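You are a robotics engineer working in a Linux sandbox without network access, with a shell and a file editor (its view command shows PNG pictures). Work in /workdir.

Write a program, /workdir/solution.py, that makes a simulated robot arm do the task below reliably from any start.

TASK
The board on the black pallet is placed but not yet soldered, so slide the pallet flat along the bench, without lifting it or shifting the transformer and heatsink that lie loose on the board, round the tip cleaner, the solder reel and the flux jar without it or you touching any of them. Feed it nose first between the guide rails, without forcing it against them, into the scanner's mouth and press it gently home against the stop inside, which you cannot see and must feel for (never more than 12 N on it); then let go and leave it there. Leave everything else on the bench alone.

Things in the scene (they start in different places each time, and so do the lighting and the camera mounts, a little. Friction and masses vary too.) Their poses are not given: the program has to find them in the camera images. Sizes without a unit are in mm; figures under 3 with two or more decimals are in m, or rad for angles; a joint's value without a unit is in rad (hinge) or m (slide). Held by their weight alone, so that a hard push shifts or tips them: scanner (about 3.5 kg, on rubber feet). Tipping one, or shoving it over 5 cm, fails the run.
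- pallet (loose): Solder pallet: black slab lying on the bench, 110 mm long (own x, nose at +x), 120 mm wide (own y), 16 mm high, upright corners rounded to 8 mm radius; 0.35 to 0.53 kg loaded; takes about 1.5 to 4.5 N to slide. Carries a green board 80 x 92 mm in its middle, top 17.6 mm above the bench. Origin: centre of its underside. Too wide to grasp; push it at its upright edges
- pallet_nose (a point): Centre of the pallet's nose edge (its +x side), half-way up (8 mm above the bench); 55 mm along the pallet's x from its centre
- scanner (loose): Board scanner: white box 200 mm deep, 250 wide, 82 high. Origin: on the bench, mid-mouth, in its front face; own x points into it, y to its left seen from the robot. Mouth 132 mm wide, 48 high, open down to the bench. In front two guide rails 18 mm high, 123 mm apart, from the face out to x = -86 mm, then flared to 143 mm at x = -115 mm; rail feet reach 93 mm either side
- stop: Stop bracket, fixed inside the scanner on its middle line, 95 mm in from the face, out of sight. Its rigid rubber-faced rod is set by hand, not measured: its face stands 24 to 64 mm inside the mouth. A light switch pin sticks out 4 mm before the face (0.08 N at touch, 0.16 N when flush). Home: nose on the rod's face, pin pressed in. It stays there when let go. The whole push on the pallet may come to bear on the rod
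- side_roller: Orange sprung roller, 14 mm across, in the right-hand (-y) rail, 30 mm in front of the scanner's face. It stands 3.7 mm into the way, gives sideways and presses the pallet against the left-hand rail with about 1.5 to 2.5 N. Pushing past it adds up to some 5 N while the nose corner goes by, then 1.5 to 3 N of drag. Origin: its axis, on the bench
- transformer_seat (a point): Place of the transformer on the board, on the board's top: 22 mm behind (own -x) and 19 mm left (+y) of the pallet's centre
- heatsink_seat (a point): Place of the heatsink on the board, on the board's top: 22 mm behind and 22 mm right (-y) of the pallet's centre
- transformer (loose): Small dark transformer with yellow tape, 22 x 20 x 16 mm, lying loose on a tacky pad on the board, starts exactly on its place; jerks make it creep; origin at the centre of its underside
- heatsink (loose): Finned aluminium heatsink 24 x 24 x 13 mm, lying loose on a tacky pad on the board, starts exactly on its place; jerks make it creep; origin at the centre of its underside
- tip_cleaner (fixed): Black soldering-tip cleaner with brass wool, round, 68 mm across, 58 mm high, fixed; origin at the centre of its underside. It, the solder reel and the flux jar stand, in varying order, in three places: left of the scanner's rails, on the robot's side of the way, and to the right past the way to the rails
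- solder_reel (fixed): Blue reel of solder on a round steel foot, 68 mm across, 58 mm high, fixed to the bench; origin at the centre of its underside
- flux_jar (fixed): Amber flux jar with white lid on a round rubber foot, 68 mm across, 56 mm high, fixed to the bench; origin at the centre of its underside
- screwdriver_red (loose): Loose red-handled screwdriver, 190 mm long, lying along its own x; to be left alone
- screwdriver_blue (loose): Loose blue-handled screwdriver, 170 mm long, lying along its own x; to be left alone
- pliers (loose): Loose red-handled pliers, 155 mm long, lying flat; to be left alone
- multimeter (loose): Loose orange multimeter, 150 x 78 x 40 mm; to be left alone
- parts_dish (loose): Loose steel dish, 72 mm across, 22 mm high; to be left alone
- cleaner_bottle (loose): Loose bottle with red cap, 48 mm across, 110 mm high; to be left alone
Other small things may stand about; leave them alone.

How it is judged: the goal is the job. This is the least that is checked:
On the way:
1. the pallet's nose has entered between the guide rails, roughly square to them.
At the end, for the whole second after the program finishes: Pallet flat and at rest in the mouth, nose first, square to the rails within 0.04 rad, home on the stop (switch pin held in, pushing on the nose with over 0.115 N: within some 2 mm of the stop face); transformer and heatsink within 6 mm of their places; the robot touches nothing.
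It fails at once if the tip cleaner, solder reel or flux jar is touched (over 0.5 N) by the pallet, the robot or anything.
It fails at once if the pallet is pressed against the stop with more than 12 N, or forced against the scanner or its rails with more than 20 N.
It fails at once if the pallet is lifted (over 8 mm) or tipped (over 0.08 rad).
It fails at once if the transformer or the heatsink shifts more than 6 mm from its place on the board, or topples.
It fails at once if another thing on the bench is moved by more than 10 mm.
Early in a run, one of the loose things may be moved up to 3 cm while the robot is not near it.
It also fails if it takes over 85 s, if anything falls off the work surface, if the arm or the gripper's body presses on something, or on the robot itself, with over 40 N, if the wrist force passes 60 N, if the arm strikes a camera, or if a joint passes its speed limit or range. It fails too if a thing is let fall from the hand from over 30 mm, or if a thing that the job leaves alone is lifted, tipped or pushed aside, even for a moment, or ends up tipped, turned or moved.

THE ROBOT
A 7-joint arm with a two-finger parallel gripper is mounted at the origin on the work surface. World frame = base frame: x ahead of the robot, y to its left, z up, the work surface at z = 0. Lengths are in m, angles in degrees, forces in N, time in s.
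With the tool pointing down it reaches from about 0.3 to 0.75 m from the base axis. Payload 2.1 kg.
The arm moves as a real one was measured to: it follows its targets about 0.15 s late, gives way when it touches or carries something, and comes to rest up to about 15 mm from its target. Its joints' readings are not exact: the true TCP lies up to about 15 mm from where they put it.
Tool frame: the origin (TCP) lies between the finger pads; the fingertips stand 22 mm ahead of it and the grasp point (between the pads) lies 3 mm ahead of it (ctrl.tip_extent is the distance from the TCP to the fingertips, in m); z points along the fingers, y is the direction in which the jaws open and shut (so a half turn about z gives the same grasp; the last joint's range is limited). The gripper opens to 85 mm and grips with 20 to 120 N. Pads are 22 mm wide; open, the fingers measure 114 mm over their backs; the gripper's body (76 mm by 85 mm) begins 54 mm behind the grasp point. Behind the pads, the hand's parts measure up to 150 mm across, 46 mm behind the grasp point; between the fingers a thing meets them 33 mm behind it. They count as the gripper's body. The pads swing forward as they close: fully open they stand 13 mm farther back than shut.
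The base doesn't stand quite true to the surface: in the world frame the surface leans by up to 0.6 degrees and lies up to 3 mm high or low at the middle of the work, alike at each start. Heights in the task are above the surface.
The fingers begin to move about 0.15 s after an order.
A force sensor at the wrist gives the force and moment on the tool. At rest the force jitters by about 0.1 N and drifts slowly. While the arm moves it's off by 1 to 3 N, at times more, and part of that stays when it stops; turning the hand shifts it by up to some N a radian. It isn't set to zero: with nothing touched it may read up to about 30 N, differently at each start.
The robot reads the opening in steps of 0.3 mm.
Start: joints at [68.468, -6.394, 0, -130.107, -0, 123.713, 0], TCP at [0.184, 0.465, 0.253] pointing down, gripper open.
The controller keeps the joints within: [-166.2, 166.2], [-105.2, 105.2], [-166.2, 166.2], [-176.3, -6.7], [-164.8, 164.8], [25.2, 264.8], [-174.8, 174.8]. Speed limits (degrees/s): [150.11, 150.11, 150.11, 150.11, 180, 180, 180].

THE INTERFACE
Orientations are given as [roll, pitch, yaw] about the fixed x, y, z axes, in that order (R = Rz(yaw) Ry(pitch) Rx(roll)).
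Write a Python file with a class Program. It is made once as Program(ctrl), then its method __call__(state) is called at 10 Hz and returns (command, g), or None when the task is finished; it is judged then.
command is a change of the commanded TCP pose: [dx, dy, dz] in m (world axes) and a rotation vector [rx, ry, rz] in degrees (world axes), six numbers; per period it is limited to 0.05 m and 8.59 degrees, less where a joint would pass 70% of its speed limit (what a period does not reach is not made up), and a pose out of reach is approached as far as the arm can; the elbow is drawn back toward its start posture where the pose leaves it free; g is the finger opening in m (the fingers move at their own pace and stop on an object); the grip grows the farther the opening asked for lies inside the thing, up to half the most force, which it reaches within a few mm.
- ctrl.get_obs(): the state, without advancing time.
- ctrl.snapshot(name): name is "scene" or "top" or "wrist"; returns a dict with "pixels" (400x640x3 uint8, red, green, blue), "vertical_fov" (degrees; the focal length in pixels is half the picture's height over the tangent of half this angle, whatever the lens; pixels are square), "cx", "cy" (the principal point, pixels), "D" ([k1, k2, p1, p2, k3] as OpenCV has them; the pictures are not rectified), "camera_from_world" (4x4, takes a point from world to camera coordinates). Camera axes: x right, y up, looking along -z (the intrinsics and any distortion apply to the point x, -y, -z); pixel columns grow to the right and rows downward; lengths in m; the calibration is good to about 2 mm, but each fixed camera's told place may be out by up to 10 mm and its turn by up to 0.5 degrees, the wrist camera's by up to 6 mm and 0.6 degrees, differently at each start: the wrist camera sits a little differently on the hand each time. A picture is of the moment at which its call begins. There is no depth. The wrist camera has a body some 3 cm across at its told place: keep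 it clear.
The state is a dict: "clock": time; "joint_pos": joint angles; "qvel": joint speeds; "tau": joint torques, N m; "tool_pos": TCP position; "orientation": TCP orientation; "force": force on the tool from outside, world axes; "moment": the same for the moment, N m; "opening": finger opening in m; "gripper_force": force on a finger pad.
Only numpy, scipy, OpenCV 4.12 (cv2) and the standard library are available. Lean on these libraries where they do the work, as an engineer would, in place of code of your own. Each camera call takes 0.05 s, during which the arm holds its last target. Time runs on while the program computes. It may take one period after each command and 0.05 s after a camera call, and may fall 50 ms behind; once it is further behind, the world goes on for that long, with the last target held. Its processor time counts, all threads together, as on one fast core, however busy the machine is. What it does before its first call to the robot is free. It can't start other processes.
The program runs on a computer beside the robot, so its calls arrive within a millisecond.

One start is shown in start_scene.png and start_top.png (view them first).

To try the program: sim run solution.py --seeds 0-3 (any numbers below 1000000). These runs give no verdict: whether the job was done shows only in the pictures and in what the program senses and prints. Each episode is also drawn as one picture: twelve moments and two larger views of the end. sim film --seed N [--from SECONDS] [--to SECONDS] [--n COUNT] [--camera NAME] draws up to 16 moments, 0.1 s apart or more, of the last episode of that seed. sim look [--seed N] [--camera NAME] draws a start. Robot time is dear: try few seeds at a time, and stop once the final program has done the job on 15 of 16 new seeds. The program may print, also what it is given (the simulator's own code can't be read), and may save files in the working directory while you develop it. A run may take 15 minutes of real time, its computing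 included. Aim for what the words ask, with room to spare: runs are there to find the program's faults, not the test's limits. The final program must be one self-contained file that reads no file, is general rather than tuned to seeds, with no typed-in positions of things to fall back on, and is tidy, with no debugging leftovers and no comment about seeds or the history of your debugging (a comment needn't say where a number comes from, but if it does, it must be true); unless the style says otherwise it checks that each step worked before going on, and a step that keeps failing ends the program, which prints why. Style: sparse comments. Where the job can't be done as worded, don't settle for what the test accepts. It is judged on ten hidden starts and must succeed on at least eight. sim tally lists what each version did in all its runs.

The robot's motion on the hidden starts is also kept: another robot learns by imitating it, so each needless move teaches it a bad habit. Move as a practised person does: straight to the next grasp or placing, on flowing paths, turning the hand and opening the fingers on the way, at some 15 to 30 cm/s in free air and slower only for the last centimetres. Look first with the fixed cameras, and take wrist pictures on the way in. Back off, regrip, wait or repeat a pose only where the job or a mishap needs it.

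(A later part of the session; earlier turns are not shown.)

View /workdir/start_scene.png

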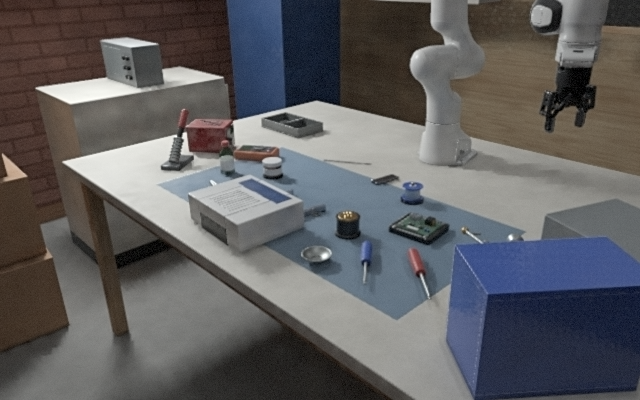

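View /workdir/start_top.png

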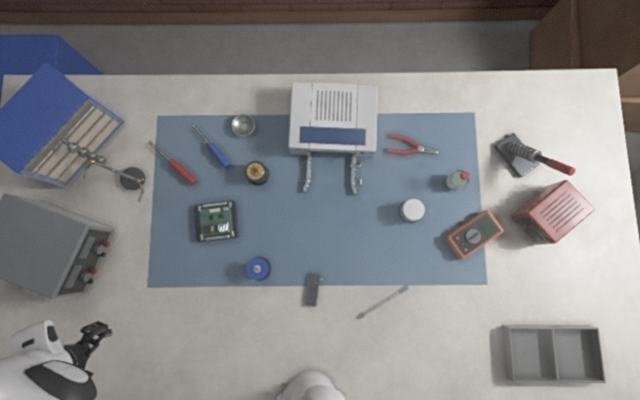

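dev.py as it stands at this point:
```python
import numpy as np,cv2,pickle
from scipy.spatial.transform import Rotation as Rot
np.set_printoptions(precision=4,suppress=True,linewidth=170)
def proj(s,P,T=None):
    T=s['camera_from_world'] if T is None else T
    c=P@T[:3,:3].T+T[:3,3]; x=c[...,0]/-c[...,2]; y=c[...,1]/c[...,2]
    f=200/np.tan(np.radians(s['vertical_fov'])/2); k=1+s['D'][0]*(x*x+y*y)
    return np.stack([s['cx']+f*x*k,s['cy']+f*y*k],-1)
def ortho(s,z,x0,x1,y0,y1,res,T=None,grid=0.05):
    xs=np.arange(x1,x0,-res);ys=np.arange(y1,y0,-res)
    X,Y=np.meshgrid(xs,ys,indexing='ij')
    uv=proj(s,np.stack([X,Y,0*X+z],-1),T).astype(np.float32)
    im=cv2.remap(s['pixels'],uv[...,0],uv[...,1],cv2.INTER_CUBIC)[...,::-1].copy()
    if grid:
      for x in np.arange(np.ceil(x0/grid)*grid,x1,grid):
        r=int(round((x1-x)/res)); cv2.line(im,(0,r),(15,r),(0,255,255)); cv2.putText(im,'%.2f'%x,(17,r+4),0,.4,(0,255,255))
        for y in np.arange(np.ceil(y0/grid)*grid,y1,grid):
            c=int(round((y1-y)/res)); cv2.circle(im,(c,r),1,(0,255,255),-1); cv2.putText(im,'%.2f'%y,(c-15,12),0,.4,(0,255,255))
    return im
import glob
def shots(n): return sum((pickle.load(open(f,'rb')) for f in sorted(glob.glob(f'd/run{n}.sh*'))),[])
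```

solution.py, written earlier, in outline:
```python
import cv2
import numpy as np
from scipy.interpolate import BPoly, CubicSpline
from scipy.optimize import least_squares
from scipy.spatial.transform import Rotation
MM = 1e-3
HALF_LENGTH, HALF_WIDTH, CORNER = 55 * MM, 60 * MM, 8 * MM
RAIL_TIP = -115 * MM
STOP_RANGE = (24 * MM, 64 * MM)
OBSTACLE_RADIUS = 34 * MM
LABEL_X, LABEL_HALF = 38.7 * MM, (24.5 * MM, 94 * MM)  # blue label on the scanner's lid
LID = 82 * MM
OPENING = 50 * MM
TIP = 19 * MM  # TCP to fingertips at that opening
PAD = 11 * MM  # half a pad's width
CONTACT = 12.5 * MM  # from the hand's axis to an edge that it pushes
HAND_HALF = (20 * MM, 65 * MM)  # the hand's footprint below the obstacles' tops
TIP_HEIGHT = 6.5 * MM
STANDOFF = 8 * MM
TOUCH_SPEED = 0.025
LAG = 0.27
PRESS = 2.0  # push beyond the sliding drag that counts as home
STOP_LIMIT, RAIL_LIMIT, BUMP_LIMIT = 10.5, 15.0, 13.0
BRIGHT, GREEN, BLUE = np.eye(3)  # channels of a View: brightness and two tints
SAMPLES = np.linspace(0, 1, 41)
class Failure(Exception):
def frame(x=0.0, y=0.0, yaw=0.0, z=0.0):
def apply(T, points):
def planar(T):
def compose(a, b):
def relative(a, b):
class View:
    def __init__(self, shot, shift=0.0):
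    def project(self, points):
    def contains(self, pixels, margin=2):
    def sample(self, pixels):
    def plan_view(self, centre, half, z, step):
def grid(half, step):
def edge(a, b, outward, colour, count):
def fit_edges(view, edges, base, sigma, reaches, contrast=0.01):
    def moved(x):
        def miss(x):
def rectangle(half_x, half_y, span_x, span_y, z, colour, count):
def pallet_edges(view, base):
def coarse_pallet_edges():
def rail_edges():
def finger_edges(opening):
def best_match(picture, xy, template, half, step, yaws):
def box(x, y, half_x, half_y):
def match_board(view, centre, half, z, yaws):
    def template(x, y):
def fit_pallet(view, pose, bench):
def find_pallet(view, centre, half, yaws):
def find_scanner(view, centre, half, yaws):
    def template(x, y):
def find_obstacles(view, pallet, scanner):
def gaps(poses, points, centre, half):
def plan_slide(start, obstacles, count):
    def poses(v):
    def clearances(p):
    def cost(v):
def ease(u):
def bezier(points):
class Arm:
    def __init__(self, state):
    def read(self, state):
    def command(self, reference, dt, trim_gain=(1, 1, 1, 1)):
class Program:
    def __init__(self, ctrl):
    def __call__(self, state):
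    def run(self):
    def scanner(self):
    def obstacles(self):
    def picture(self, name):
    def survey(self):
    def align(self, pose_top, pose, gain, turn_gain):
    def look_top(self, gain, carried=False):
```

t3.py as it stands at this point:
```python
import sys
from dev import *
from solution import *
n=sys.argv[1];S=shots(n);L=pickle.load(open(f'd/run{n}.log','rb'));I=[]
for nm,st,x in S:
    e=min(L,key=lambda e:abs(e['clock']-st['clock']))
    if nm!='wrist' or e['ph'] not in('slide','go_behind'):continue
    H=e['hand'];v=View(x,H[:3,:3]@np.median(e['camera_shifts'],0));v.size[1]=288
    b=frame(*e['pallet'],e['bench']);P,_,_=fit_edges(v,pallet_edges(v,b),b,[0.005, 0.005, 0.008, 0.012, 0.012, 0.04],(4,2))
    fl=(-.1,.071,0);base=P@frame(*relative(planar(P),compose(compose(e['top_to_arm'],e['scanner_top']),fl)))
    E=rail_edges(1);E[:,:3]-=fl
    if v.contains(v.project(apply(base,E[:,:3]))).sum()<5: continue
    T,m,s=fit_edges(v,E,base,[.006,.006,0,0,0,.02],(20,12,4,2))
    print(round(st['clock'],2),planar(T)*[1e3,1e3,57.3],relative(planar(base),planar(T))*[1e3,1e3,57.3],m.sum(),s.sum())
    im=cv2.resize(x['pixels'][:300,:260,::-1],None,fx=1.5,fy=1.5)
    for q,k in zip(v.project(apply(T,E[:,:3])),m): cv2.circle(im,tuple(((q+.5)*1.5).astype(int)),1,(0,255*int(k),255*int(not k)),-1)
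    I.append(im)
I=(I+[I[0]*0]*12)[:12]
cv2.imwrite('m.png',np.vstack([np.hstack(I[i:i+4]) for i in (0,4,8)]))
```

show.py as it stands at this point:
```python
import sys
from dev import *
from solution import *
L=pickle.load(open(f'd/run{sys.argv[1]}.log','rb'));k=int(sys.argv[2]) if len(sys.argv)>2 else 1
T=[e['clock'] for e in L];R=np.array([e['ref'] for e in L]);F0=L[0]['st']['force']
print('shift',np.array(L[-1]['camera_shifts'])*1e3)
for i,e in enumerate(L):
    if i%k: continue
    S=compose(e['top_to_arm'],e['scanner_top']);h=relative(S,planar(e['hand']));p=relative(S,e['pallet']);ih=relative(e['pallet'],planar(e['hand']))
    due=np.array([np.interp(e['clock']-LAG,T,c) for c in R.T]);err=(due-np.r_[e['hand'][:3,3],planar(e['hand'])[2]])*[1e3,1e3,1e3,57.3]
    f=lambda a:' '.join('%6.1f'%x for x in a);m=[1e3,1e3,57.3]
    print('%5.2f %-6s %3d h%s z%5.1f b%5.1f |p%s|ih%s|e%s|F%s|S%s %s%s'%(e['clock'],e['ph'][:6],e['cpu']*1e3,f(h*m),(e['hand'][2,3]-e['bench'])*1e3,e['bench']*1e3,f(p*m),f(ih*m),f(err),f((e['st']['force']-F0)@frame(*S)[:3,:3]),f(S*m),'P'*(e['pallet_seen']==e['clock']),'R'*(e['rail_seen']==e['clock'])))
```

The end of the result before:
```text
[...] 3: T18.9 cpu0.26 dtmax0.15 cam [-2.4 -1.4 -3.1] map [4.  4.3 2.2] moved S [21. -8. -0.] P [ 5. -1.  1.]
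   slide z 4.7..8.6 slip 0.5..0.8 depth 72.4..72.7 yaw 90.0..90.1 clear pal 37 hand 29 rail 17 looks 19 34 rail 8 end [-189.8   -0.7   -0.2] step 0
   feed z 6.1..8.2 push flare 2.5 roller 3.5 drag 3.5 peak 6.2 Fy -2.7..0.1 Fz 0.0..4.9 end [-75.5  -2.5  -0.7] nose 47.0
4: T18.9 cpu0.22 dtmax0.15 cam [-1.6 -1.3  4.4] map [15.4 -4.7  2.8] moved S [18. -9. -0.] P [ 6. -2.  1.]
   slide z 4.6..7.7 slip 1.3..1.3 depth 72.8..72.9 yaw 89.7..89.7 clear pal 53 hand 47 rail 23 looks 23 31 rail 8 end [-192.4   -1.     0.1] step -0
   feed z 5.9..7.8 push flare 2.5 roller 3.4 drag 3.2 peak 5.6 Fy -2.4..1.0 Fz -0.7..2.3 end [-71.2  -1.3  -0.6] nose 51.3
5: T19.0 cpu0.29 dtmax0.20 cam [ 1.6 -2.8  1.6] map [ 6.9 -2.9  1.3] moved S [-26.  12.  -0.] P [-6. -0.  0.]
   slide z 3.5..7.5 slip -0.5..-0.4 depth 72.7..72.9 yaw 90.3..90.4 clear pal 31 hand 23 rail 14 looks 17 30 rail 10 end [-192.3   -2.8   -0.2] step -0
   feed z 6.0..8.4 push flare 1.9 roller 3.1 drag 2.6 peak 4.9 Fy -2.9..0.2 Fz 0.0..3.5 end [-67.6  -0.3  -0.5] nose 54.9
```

```bash
cd /workdir; cat > chk.py <<'E'
import sys
from dev import *
from solution import *
I=[]
for n in sys.argv[1:]:
    S=shots(n);L=pickle.load(open(f'd/run{n}.log','rb'))
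    fd=[e for e in L if e['ph']=='feed'];wd=[e for e in L if e['ph']=='withdraw'];Sc=compose(fd[0]['top_to_arm'],fd[0]['scanner_top']);R=frame(*Sc)[:3,:3]
    W=np.array([np.r_[e['st']['force']@R,e['st']['moment']@R] for e in fd+wd[:1]])
    d=W[-2:].mean(0)-W[-12:-5].mean(0);d2=W[-12:-5].mean(0)-W[:3].mean(0)
    print(n,'stall dF',d[:3].round(1),'lever %.0f'%(-d[4]/d[0]*1e3),'| sliding lever %.0f'%(-d2[4]/d2[0]*1e3),end=' | tip z by rails:')
    E=rail_edges();E2=E*np.array([1,-1,1]*3+[1,1,1]);E=np.vstack([E,E2]);ims=[]
    for nm,st,x in S:
        if nm!='wrist':continue
        e=min(L,key=lambda e:abs(e['clock']-st['clock']));a=Arm(st);H=a.hand
        if not e['camera_shifts']:continue
        v=View(x,H[:3,:3]@np.median(L[-1]['camera_shifts'],0))
        if e['ph']=='feed' and relative(Sc,planar(H))[0]>-100:
            v.size[1]=285;T,m,s=fit_edges(v,E,frame(*Sc,e['bench']),[.006,.006,.006,0,0,.01],(14,6,3))
            last='%.1f(%d/%d) y %.1f x %.1f'%((H[2,3]-T[2,3])*1e3,m.sum(),s.sum(),relative(planar(T),planar(H))[1]*1e3,(relative(planar(T),planar(H))[0]-relative(Sc,planar(H))[0])*1e3);lastim=x
        if e['ph'] in('slide','go_behind') and e['pallet_seen']==st['clock']:
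            g=grid((.055,.055),.0004);uv=v.project(apply(frame(*e['pallet'],e['bench']),np.dstack([g,0*g[...,0]+.0176]))).astype('f4')
            if e['ph']=='slide':ims.append(cv2.remap(x['pixels'],uv,None,cv2.INTER_LINEAR)[...,::-1])
    print(last)
    I.append(np.hstack([ims[4],ims[-1],lastim['pixels'][125:400,100:540,::-1],S[-1][2]['pixels'][125:400,200:460,::-1]]))
cv2.imwrite('m.png',np.vstack(I[:6]))
E
python3 chk.py 2 3 4 5; sim film --seed 5 --from 17 --to 18.5 --n 4 --camera scene; python3 show.py 5 | sed -n 1,62p | cut -c1-200
```

View /workdir/m.png

```text
2 stall dF [-2.1 -0.2  1.5] lever 267 | sliding lever 252 | tip z by rails:5.5(59/67) y 0.8 x 6.0
3 stall dF [-2.3 -0.1  1.2] lever 276 | sliding lever 289 | tip z by rails:5.5(60/68) y 1.0 x 6.7
4 stall dF [-2.1  0.1  1. ] lever 304 | sliding lever 257 | tip z by rails:4.5(64/76) y 2.6 x 6.9
5 stall dF [-1.9 -0.1  0. ] lever 265 | sliding lever 276 | tip z by rails:6.2(67/77) y 2.3 x 4.4
picture: /workdir/pics/part_0_5.png
shift [[ 1.3548 -2.8005  2.3969]
 [ 1.6601 -2.7408  1.6089]
 [ 1.6495 -2.7649  1.6466]
 [ 1.6666 -2.7708  1.6393]
 [ 1.6188 -2.8098  1.6765]]
 0.00 approa 662 h-531.0  501.7   71.9 z232.0 b  0.0 |p-229.8  340.1   -9.7|ih-324.0  108.7   81.5|e  12.3   -2.7   -4.8    0.0|F   0.0    0.0    0.0|S 683.9  -67.2   -3.4 
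 0.27 approa   0 h-530.9  501.7   71.9 z232.0 b  0.0 |p-229.8  340.1   -9.7|ih-324.0  108.7   81.5|e  12.3   -2.7   -4.8    0.0|F  -0.3   -0.1    0.2|S 683.9  -67.2   -3.4 
 0.37 approa   0 h-527.5  500.6   71.5 z230.8 b  0.0 |p-229.8  340.1   -9.7|ih-320.4  108.2   81.2|e  13.9   -2.6   -5.5    0.4|F  -1.8    0.4    1.3|S 683.9  -67.2   -3.4 
 0.47 approa  32 h-514.8  498.1   71.2 z226.6 b  0.0 |p-229.8  340.1   -9.7|ih-307.5  107.9   80.9|e   6.6   -0.4   -3.3    0.7|F  -1.9    0.5    0.4|S 683.9  -67.2   -3.4 
 0.62 approa 148 h-486.7  491.9   71.0 z208.5 b  6.7 |p-219.6  341.4   -9.8|ih-288.8  103.0   80.8|e  -2.2    3.3    0.7    1.1|F  -0.3   -0.4   -0.3|S 683.9  -67.2   -3.4 P
 0.77 approa 186 h-453.9  485.8   71.5 z194.5 b  7.8 |p-219.4  340.8   -9.5|ih-255.2  104.4   80.9|e  13.7    0.7   -5.4    1.3|F  -0.1   -0.0   -0.9|S 683.9  -67.2   -3.4 P
 0.92 approa 125 h-413.2  478.0   72.3 z181.4 b  7.4 |p-219.9  340.1   -9.3|ih-213.2  104.7   81.6|e  11.7    2.8   -5.5    1.4|F   0.2    0.4   -0.3|S 683.9  -67.2   -3.4 P
 1.07 approa  77 h-374.0  470.6   73.5 z167.5 b  7.0 |p-220.2  339.2   -9.3|ih-172.9  104.9   82.8|e   9.7    4.3   -7.1    1.2|F  -1.2   -0.0    0.8|S 683.9  -67.2   -3.4 P
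 1.22 approa  75 h-339.2  464.2   75.0 z149.1 b  8.2 |p-221.9  338.6   -9.5|ih-136.3  104.6   84.4|e  10.6    4.1   -8.2    1.1|F  -1.2    0.4    0.8|S 683.9  -67.2   -3.4 P
 1.37 approa  51 h-305.6  457.3   76.5 z135.9 b  1.4 |p-217.5  337.8   -9.4|ih-106.4  103.5   85.9|e  10.9    4.0   -9.0    1.0|F   0.9   -0.3   -0.6|S 683.9  -67.2   -3.4 P
 1.52 approa 177 h-286.0  452.3   77.8 z113.8 b  1.4 |p-230.2  340.1   -9.7|ih -74.0  101.2   87.5|e  10.8    3.8  -11.1    0.8|F   0.8   -1.1    0.2|S 698.5  -69.1   -3.0 
 1.67 approa 114 h-256.4  443.0   79.2 z 82.8 b  3.8 |p-234.3  339.0   -9.6|ih -39.1   98.9   88.8|e   9.7    4.8  -13.7    0.5|F   1.5    0.6   -0.7|S 698.5  -69.1   -3.0 P
 1.82 approa  90 h-233.1  434.3   80.2 z 50.9 b  4.6 |p-234.9  339.1   -9.4|ih -13.8   94.2   89.7|e   3.9    6.3   -6.2    0.0|F   1.2   -1.2   -0.8|S 698.5  -69.1   -3.0 P
 1.97 approa  89 h-222.2  430.8   80.8 z 29.1 b  4.7 |p-235.2  339.2   -9.5|ih  -2.2   92.5   90.3|e  -0.8    3.6   -0.2   -0.4|F   0.5   -0.6   -0.3|S 698.5  -69.1   -3.0 P
 2.12 approa 128 h-219.4  428.9   81.1 z 17.6 b  4.5 |p-235.4  339.3   -9.4|ih   1.2   91.0   90.5|e  -1.7    0.2   -0.0   -0.6|F   0.2   -0.2   -0.3|S 698.5  -69.1   -3.0 P
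 2.27 approa  93 h-218.1  426.1   81.2 z 10.9 b  4.2 |p-235.5  339.4   -9.3|ih   3.1   88.4   90.5|e  -3.0   -1.8   -0.4   -0.6|F  -0.2   -0.2   -0.1|S 698.5  -69.1   -3.0 P
 2.42 slide  287 h-218.1  422.1   81.1 z  6.6 b  4.2 |p-235.5  339.4   -9.3|ih   3.7   84.5   90.4|e  -3.8   -1.9    0.4   -0.5|F  -0.3   -1.0   -0.0|S 698.5  -69.1   -3.0 
 2.57 slide  247 h-219.2  419.8   81.0 z  3.9 b  4.2 |p-235.5  339.4   -9.3|ih   3.0   82.0   90.3|e  -3.3   -1.5    2.6   -0.3|F   0.4   -0.3   -0.1|S 698.5  -69.1   -3.0 
 2.72 slide  234 h-221.7  417.1   81.1 z  3.5 b  4.2 |p-235.6  339.4   -9.3|ih   1.1   79.0   90.5|e  -1.9   -2.5    3.0    0.0|F  -0.1    0.1   -0.0|S 698.4  -69.1   -3.1 
 2.87 slide  267 h-224.1  413.0   81.4 z  5.4 b  4.2 |p-235.6  339.4   -9.3|ih  -0.7   74.5   90.7|e  -0.3   -1.9    1.1    0.2|F  -0.4    0.0   -0.3|S 698.4  -69.1   -3.1 
 3.02 slide  149 h-226.0  409.6   81.7 z  6.8 b  4.2 |p-235.6  339.4   -9.3|ih  -2.0   70.8   91.0|e   0.6   -2.1   -0.3    0.4|F   0.6    0.5   -0.5|S 698.4  -69.1   -3.1 
 3.17 slide  112 h-221.7  414.2   82.3 z  6.9 b  4.2 |p-237.4  327.1   -8.2|ih   3.1   88.4   90.5|e   0.8   -3.2   -0.4    0.6|F   0.3    0.5   -0.3|S 690.9  -77.0   -3.2 
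 3.32 slide  203 h-223.2  409.3   83.2 z  6.8 b  4.2 |p-237.5  322.0   -7.3|ih   3.1   88.4   90.5|e   0.2   -5.2   -0.3    1.0|F  -0.2    0.6    0.7|S 690.9  -77.0   -3.2 
 3.52 slide  180 h-225.5  397.6   85.0 z  7.5 b  3.3 |p-231.8  325.3   -5.3|ih  -0.4   72.6   90.3|e  -0.9   -7.9   -0.1    1.8|F   0.2    0.9   -0.7|S 690.9  -77.0   -3.2 P
 3.67 slide   94 h-227.5  384.1   86.8 z  7.3 b  3.3 |p-231.5  311.6   -3.5|ih  -0.4   72.6   90.3|e  -1.6  -10.2   -0.2    1.9|F  -0.1    1.7   -0.4|S 691.0  -73.4   -3.3 
 3.82 slide   81 h-229.6  368.8   89.0 z  7.1 b  2.9 |p-230.9  296.0   -1.3|ih  -0.4   72.7   90.3|e  -1.4   -7.0   -0.3    1.6|F   0.0    0.6    0.2|S 691.0  -73.4   -3.3 P
 3.97 slide   93 h-231.9  352.3   91.2 z  7.1 b  2.8 |p-230.3  279.6    1.0|ih  -0.4   72.8   90.3|e  -0.9   -4.9   -0.1    1.4|F   0.4    0.7    0.1|S 691.0  -73.4   -3.3 P
 4.12 slide  136 h-207.8  325.7   93.2 z  6.9 b  2.8 |p-203.8  253.0    2.9|ih  -0.4   72.8   90.3|e   0.1   -4.9   -0.3    1.1|F  -0.6    1.2    0.2|S 666.5  -59.2   -3.1 
 4.27 slide   81 h-209.1  310.5   95.0 z  6.8 b  2.7 |p-202.7  237.9    4.7|ih  -0.4   72.9   90.4|e   1.3   -5.5   -0.3    0.7|F  -0.4    1.3    0.3|S 666.5  -59.2   -3.1 P
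 4.42 slide   61 h-208.2  293.6   96.4 z  6.8 b  2.6 |p-200.2  221.1    5.9|ih  -0.4   72.9   90.4|e   2.4   -4.9   -0.2    0.2|F   0.3    0.9    0.1|S 666.5  -59.2   -3.1 P
 4.57 slide   64 h-205.1  276.3   96.9 z  6.7 b  2.6 |p-196.5  203.9    6.4|ih  -0.4   72.9   90.4|e   2.8   -4.2   -0.2   -0.3|F  -0.2    0.8   -0.1|S 667.1  -58.1   -2.8 
 4.72 slide   73 h-202.4  260.3   96.9 z  6.9 b  2.3 |p-193.7  188.0    6.6|ih  -0.3   72.9   90.3|e   3.2   -4.2   -0.1   -0.9|F  -0.4    0.7   -0.1|S 667.1  -58.1   -2.8 P
 4.87 slide  229 h-199.5  245.2   96.2 z  7.0 b  2.2 |p-191.6  172.8    5.9|ih  -0.3   72.9   90.3|e   3.6   -4.6   -0.1   -1.5|F  -1.2    0.8   -0.5|S 667.1  -58.1   -2.8 P
 5.02 slide   77 h-195.2  230.2   94.4 z  6.9 b  2.2 |p-189.6  157.5    4.1|ih  -0.3   72.9   90.3|e   3.8   -5.0   -0.3   -2.0|F  -0.3    1.3   -0.9|S 667.6  -57.2   -2.5 
 5.17 slide   67 h-191.2  214.0   92.6 z  6.8 b  2.2 |p-187.8  141.2    2.3|ih  -0.4   72.9   90.3|e   2.8   -4.4   -0.3   -2.2|F   0.8    0.4    0.6|S 667.6  -57.2   -2.5 P
 5.32 slide   85 h-188.4  197.8   90.9 z  6.8 b  2.1 |p-187.3  124.9    0.6|ih  -0.4   72.8   90.3|e   1.5   -4.1   -0.2   -1.8|F   0.3    0.8    0.0|S 667.6  -57.2   -2.5 P
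 5.47 slide  111 h-186.5  181.8   89.2 z  6.7 b  2.1 |p-187.5  109.0   -1.1|ih  -0.4   72.8   90.3|e   1.0   -4.1   -0.1   -1.3|F   0.2    1.2   -1.0|S 667.6  -57.0   -2.3 
 5.62 slide   89 h-185.1  165.8   87.9 z  6.7 b  1.9 |p-187.8   93.1   -2.5|ih  -0.4   72.7   90.3|e   0.5   -3.8   -0.0   -0.7|F   0.5    0.5   -0.7|S 667.3  -56.8   -2.0 PR
 5.77 slide  150 h-185.2  149.2   87.3 z  6.7 b  1.8 |p-188.7   76.6   -3.1|ih  -0.4   72.7   90.3|e   0.1   -3.7    0.1   -0.2|F   0.1    0.8    0.3|S 666.9  -56.7   -1.9 PR
 5.92 slide   85 h-187.2  131.9   87.4 z  6.6 b  1.8 |p-190.5   59.3   -2.9|ih  -0.4   72.7   90.3|e   0.0   -3.6    0.0    0.2|F  -0.5    0.4    0.5|S 666.9  -56.7   -1.9 
 6.07 slide  235 h-188.7  115.3   87.9 z  6.7 b  1.6 |p-191.4   42.6   -2.5|ih  -0.5   72.7   90.4|e   0.7   -2.7    0.1    0.4|F   0.2   -0.4   -0.1|S 666.2  -57.0   -1.8 PR
 6.22 slide  103 h-190.0  101.0   88.4 z  6.8 b  1.4 |p-192.0   28.3   -1.9|ih  -0.4   72.7   90.3|e   1.5   -1.0    0.1    0.3|F  -0.5    0.1   -0.5|S 665.8  -57.3   -1.9 PR
 6.37 slide   61 h-191.0   90.8   89.0 z  6.8 b  1.3 |p-192.2   18.1   -1.3|ih  -0.4   72.7   90.3|e   1.6   -0.3   -0.1    0.2|F   0.2    0.4   -0.8|S 665.4  -57.6   -1.9 PR
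 6.52 slide   78 h-191.7   83.5   89.5 z  6.8 b  1.3 |p-192.3   10.8   -0.8|ih  -0.4   72.7   90.3|e   1.8    0.1   -0.2    0.1|F   0.3    0.3   -0.7|S 664.9  -57.8   -2.0 PR
 6.67 slide  185 h-192.2   78.2   89.9 z  6.8 b  1.2 |p-192.3    5.4   -0.4|ih  -0.4   72.7   90.3|e   1.7    0.5   -0.2   -0.0|F   0.6    0.7    0.0|S 664.8  -58.0   -2.1 PR
 6.82 slide   64 h-192.3   74.7   89.9 z  6.9 b  1.2 |p-192.5    2.0   -0.4|ih  -0.4   72.7   90.3|e   1.6    1.0   -0.3   -0.1|F  -0.1    0.5   -0.3|S 664.8  -58.0   -1.9 PR
 6.97 go_beh  47 h-192.4   72.0   89.9 z  6.9 b  1.1 |p-192.5   -0.7   -0.4|ih  -0.4   72.7   90.3|e   1.4    1.3   -0.3   -0.1|F  -0.1    0.8   -0.5|S 664.8  -58.0   -1.9 P
 7.12 go_beh  56 h-192.4   70.9   90.0 z  6.9 b  1.2 |p-192.4   -1.8   -0.3|ih  -0.4   72.7   90.3|e   1.2    3.3    1.4   -0.0|F  -0.3   -0.7   -0.6|S 664.8  -58.0   -1.9 P
 7.27 go_beh  65 h-192.3   78.1   90.8 z 11.3 b  1.1 |p-192.3   -2.5   -0.2|ih  -0.2   80.5   91.0|e  -1.0    2.8    8.9   -1.1|F   0.3   -0.5   -0.5|S 665.0  -57.7   -2.0 PR
 7.42 go_beh  76 h-190.1   83.7   90.5 z 27.3 b  1.7 |p-192.3   -2.8   -0.2|ih   1.9   86.5   90.7|e  -9.0   -3.9   13.3   -3.4|F  -0.2   -0.3    0.4|S 664.9  -58.3   -2.2 PR
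 7.57 go_beh   0 h-195.1   78.0   85.2 z 48.8 b  1.7 |p-192.3   -2.8   -0.2|ih  -3.1   80.8   85.4|e -10.9   -4.7    6.3   -5.9|F   0.0   -0.4    0.7|S 664.9  -58.3   -2.2 
 7.67 go_beh   0 h-201.4   71.2   79.8 z 59.7 b  1.7 |p-192.3   -2.8   -0.2|ih  -9.4   74.0   80.0|e  -9.3   -3.0    2.6   -6.5|F  -0.9   -0.3    0.1|S 664.9  -58.3   -2.2 
 7.77 go_beh   0 h-208.7   64.7   73.1 z 67.3 b  1.7 |p-192.3   -2.8   -0.2|ih -16.6   67.4   73.3|e  -5.5   -0.5   -1.2   -4.5|F   0.9    0.2    0.4|S 664.9  -58.3   -2.2 
 7.87 go_beh   0 h-215.6   60.0   66.4 z 71.8 b  1.7 |p-192.3   -2.8   -0.2|ih -23.6   62.7   66.6|e  -2.3   -0.0   -2.5   -2.8|F   0.2   -0.7    0.1|S 664.9  -58.3   -2.2 
 7.97 go_beh   0 h-221.9   55.5   59.8 z 74.0 b  1.7 |p-192.3   -2.8   -0.2|ih -29.8   58.2   60.0|e  -1.2   -1.1   -1.7   -2.7|F   1.1    0.7    0.3|S 664.9  -58.3   -2.2 
 8.07 go_beh   0 h-227.8   50.1   53.1 z 74.8 b  1.7 |p-192.3   -2.8   -0.2|ih -35.7   52.8   53.3|e  -0.3   -1.3   -0.7   -2.7|F   1.3    0.1    0.1|S 664.9  -58.3   -2.2 
 8.17 go_beh   2 h-233.8   44.1   46.4 z 74.8 b  1.7 |p-192.3   -2.8   -0.2|ih -41.7   46.7   46.6|e   0.5   -0.9   -0.1   -2.7|F   0.3   -0.4    0.3|S 664.9  -58.3   -2.2
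```

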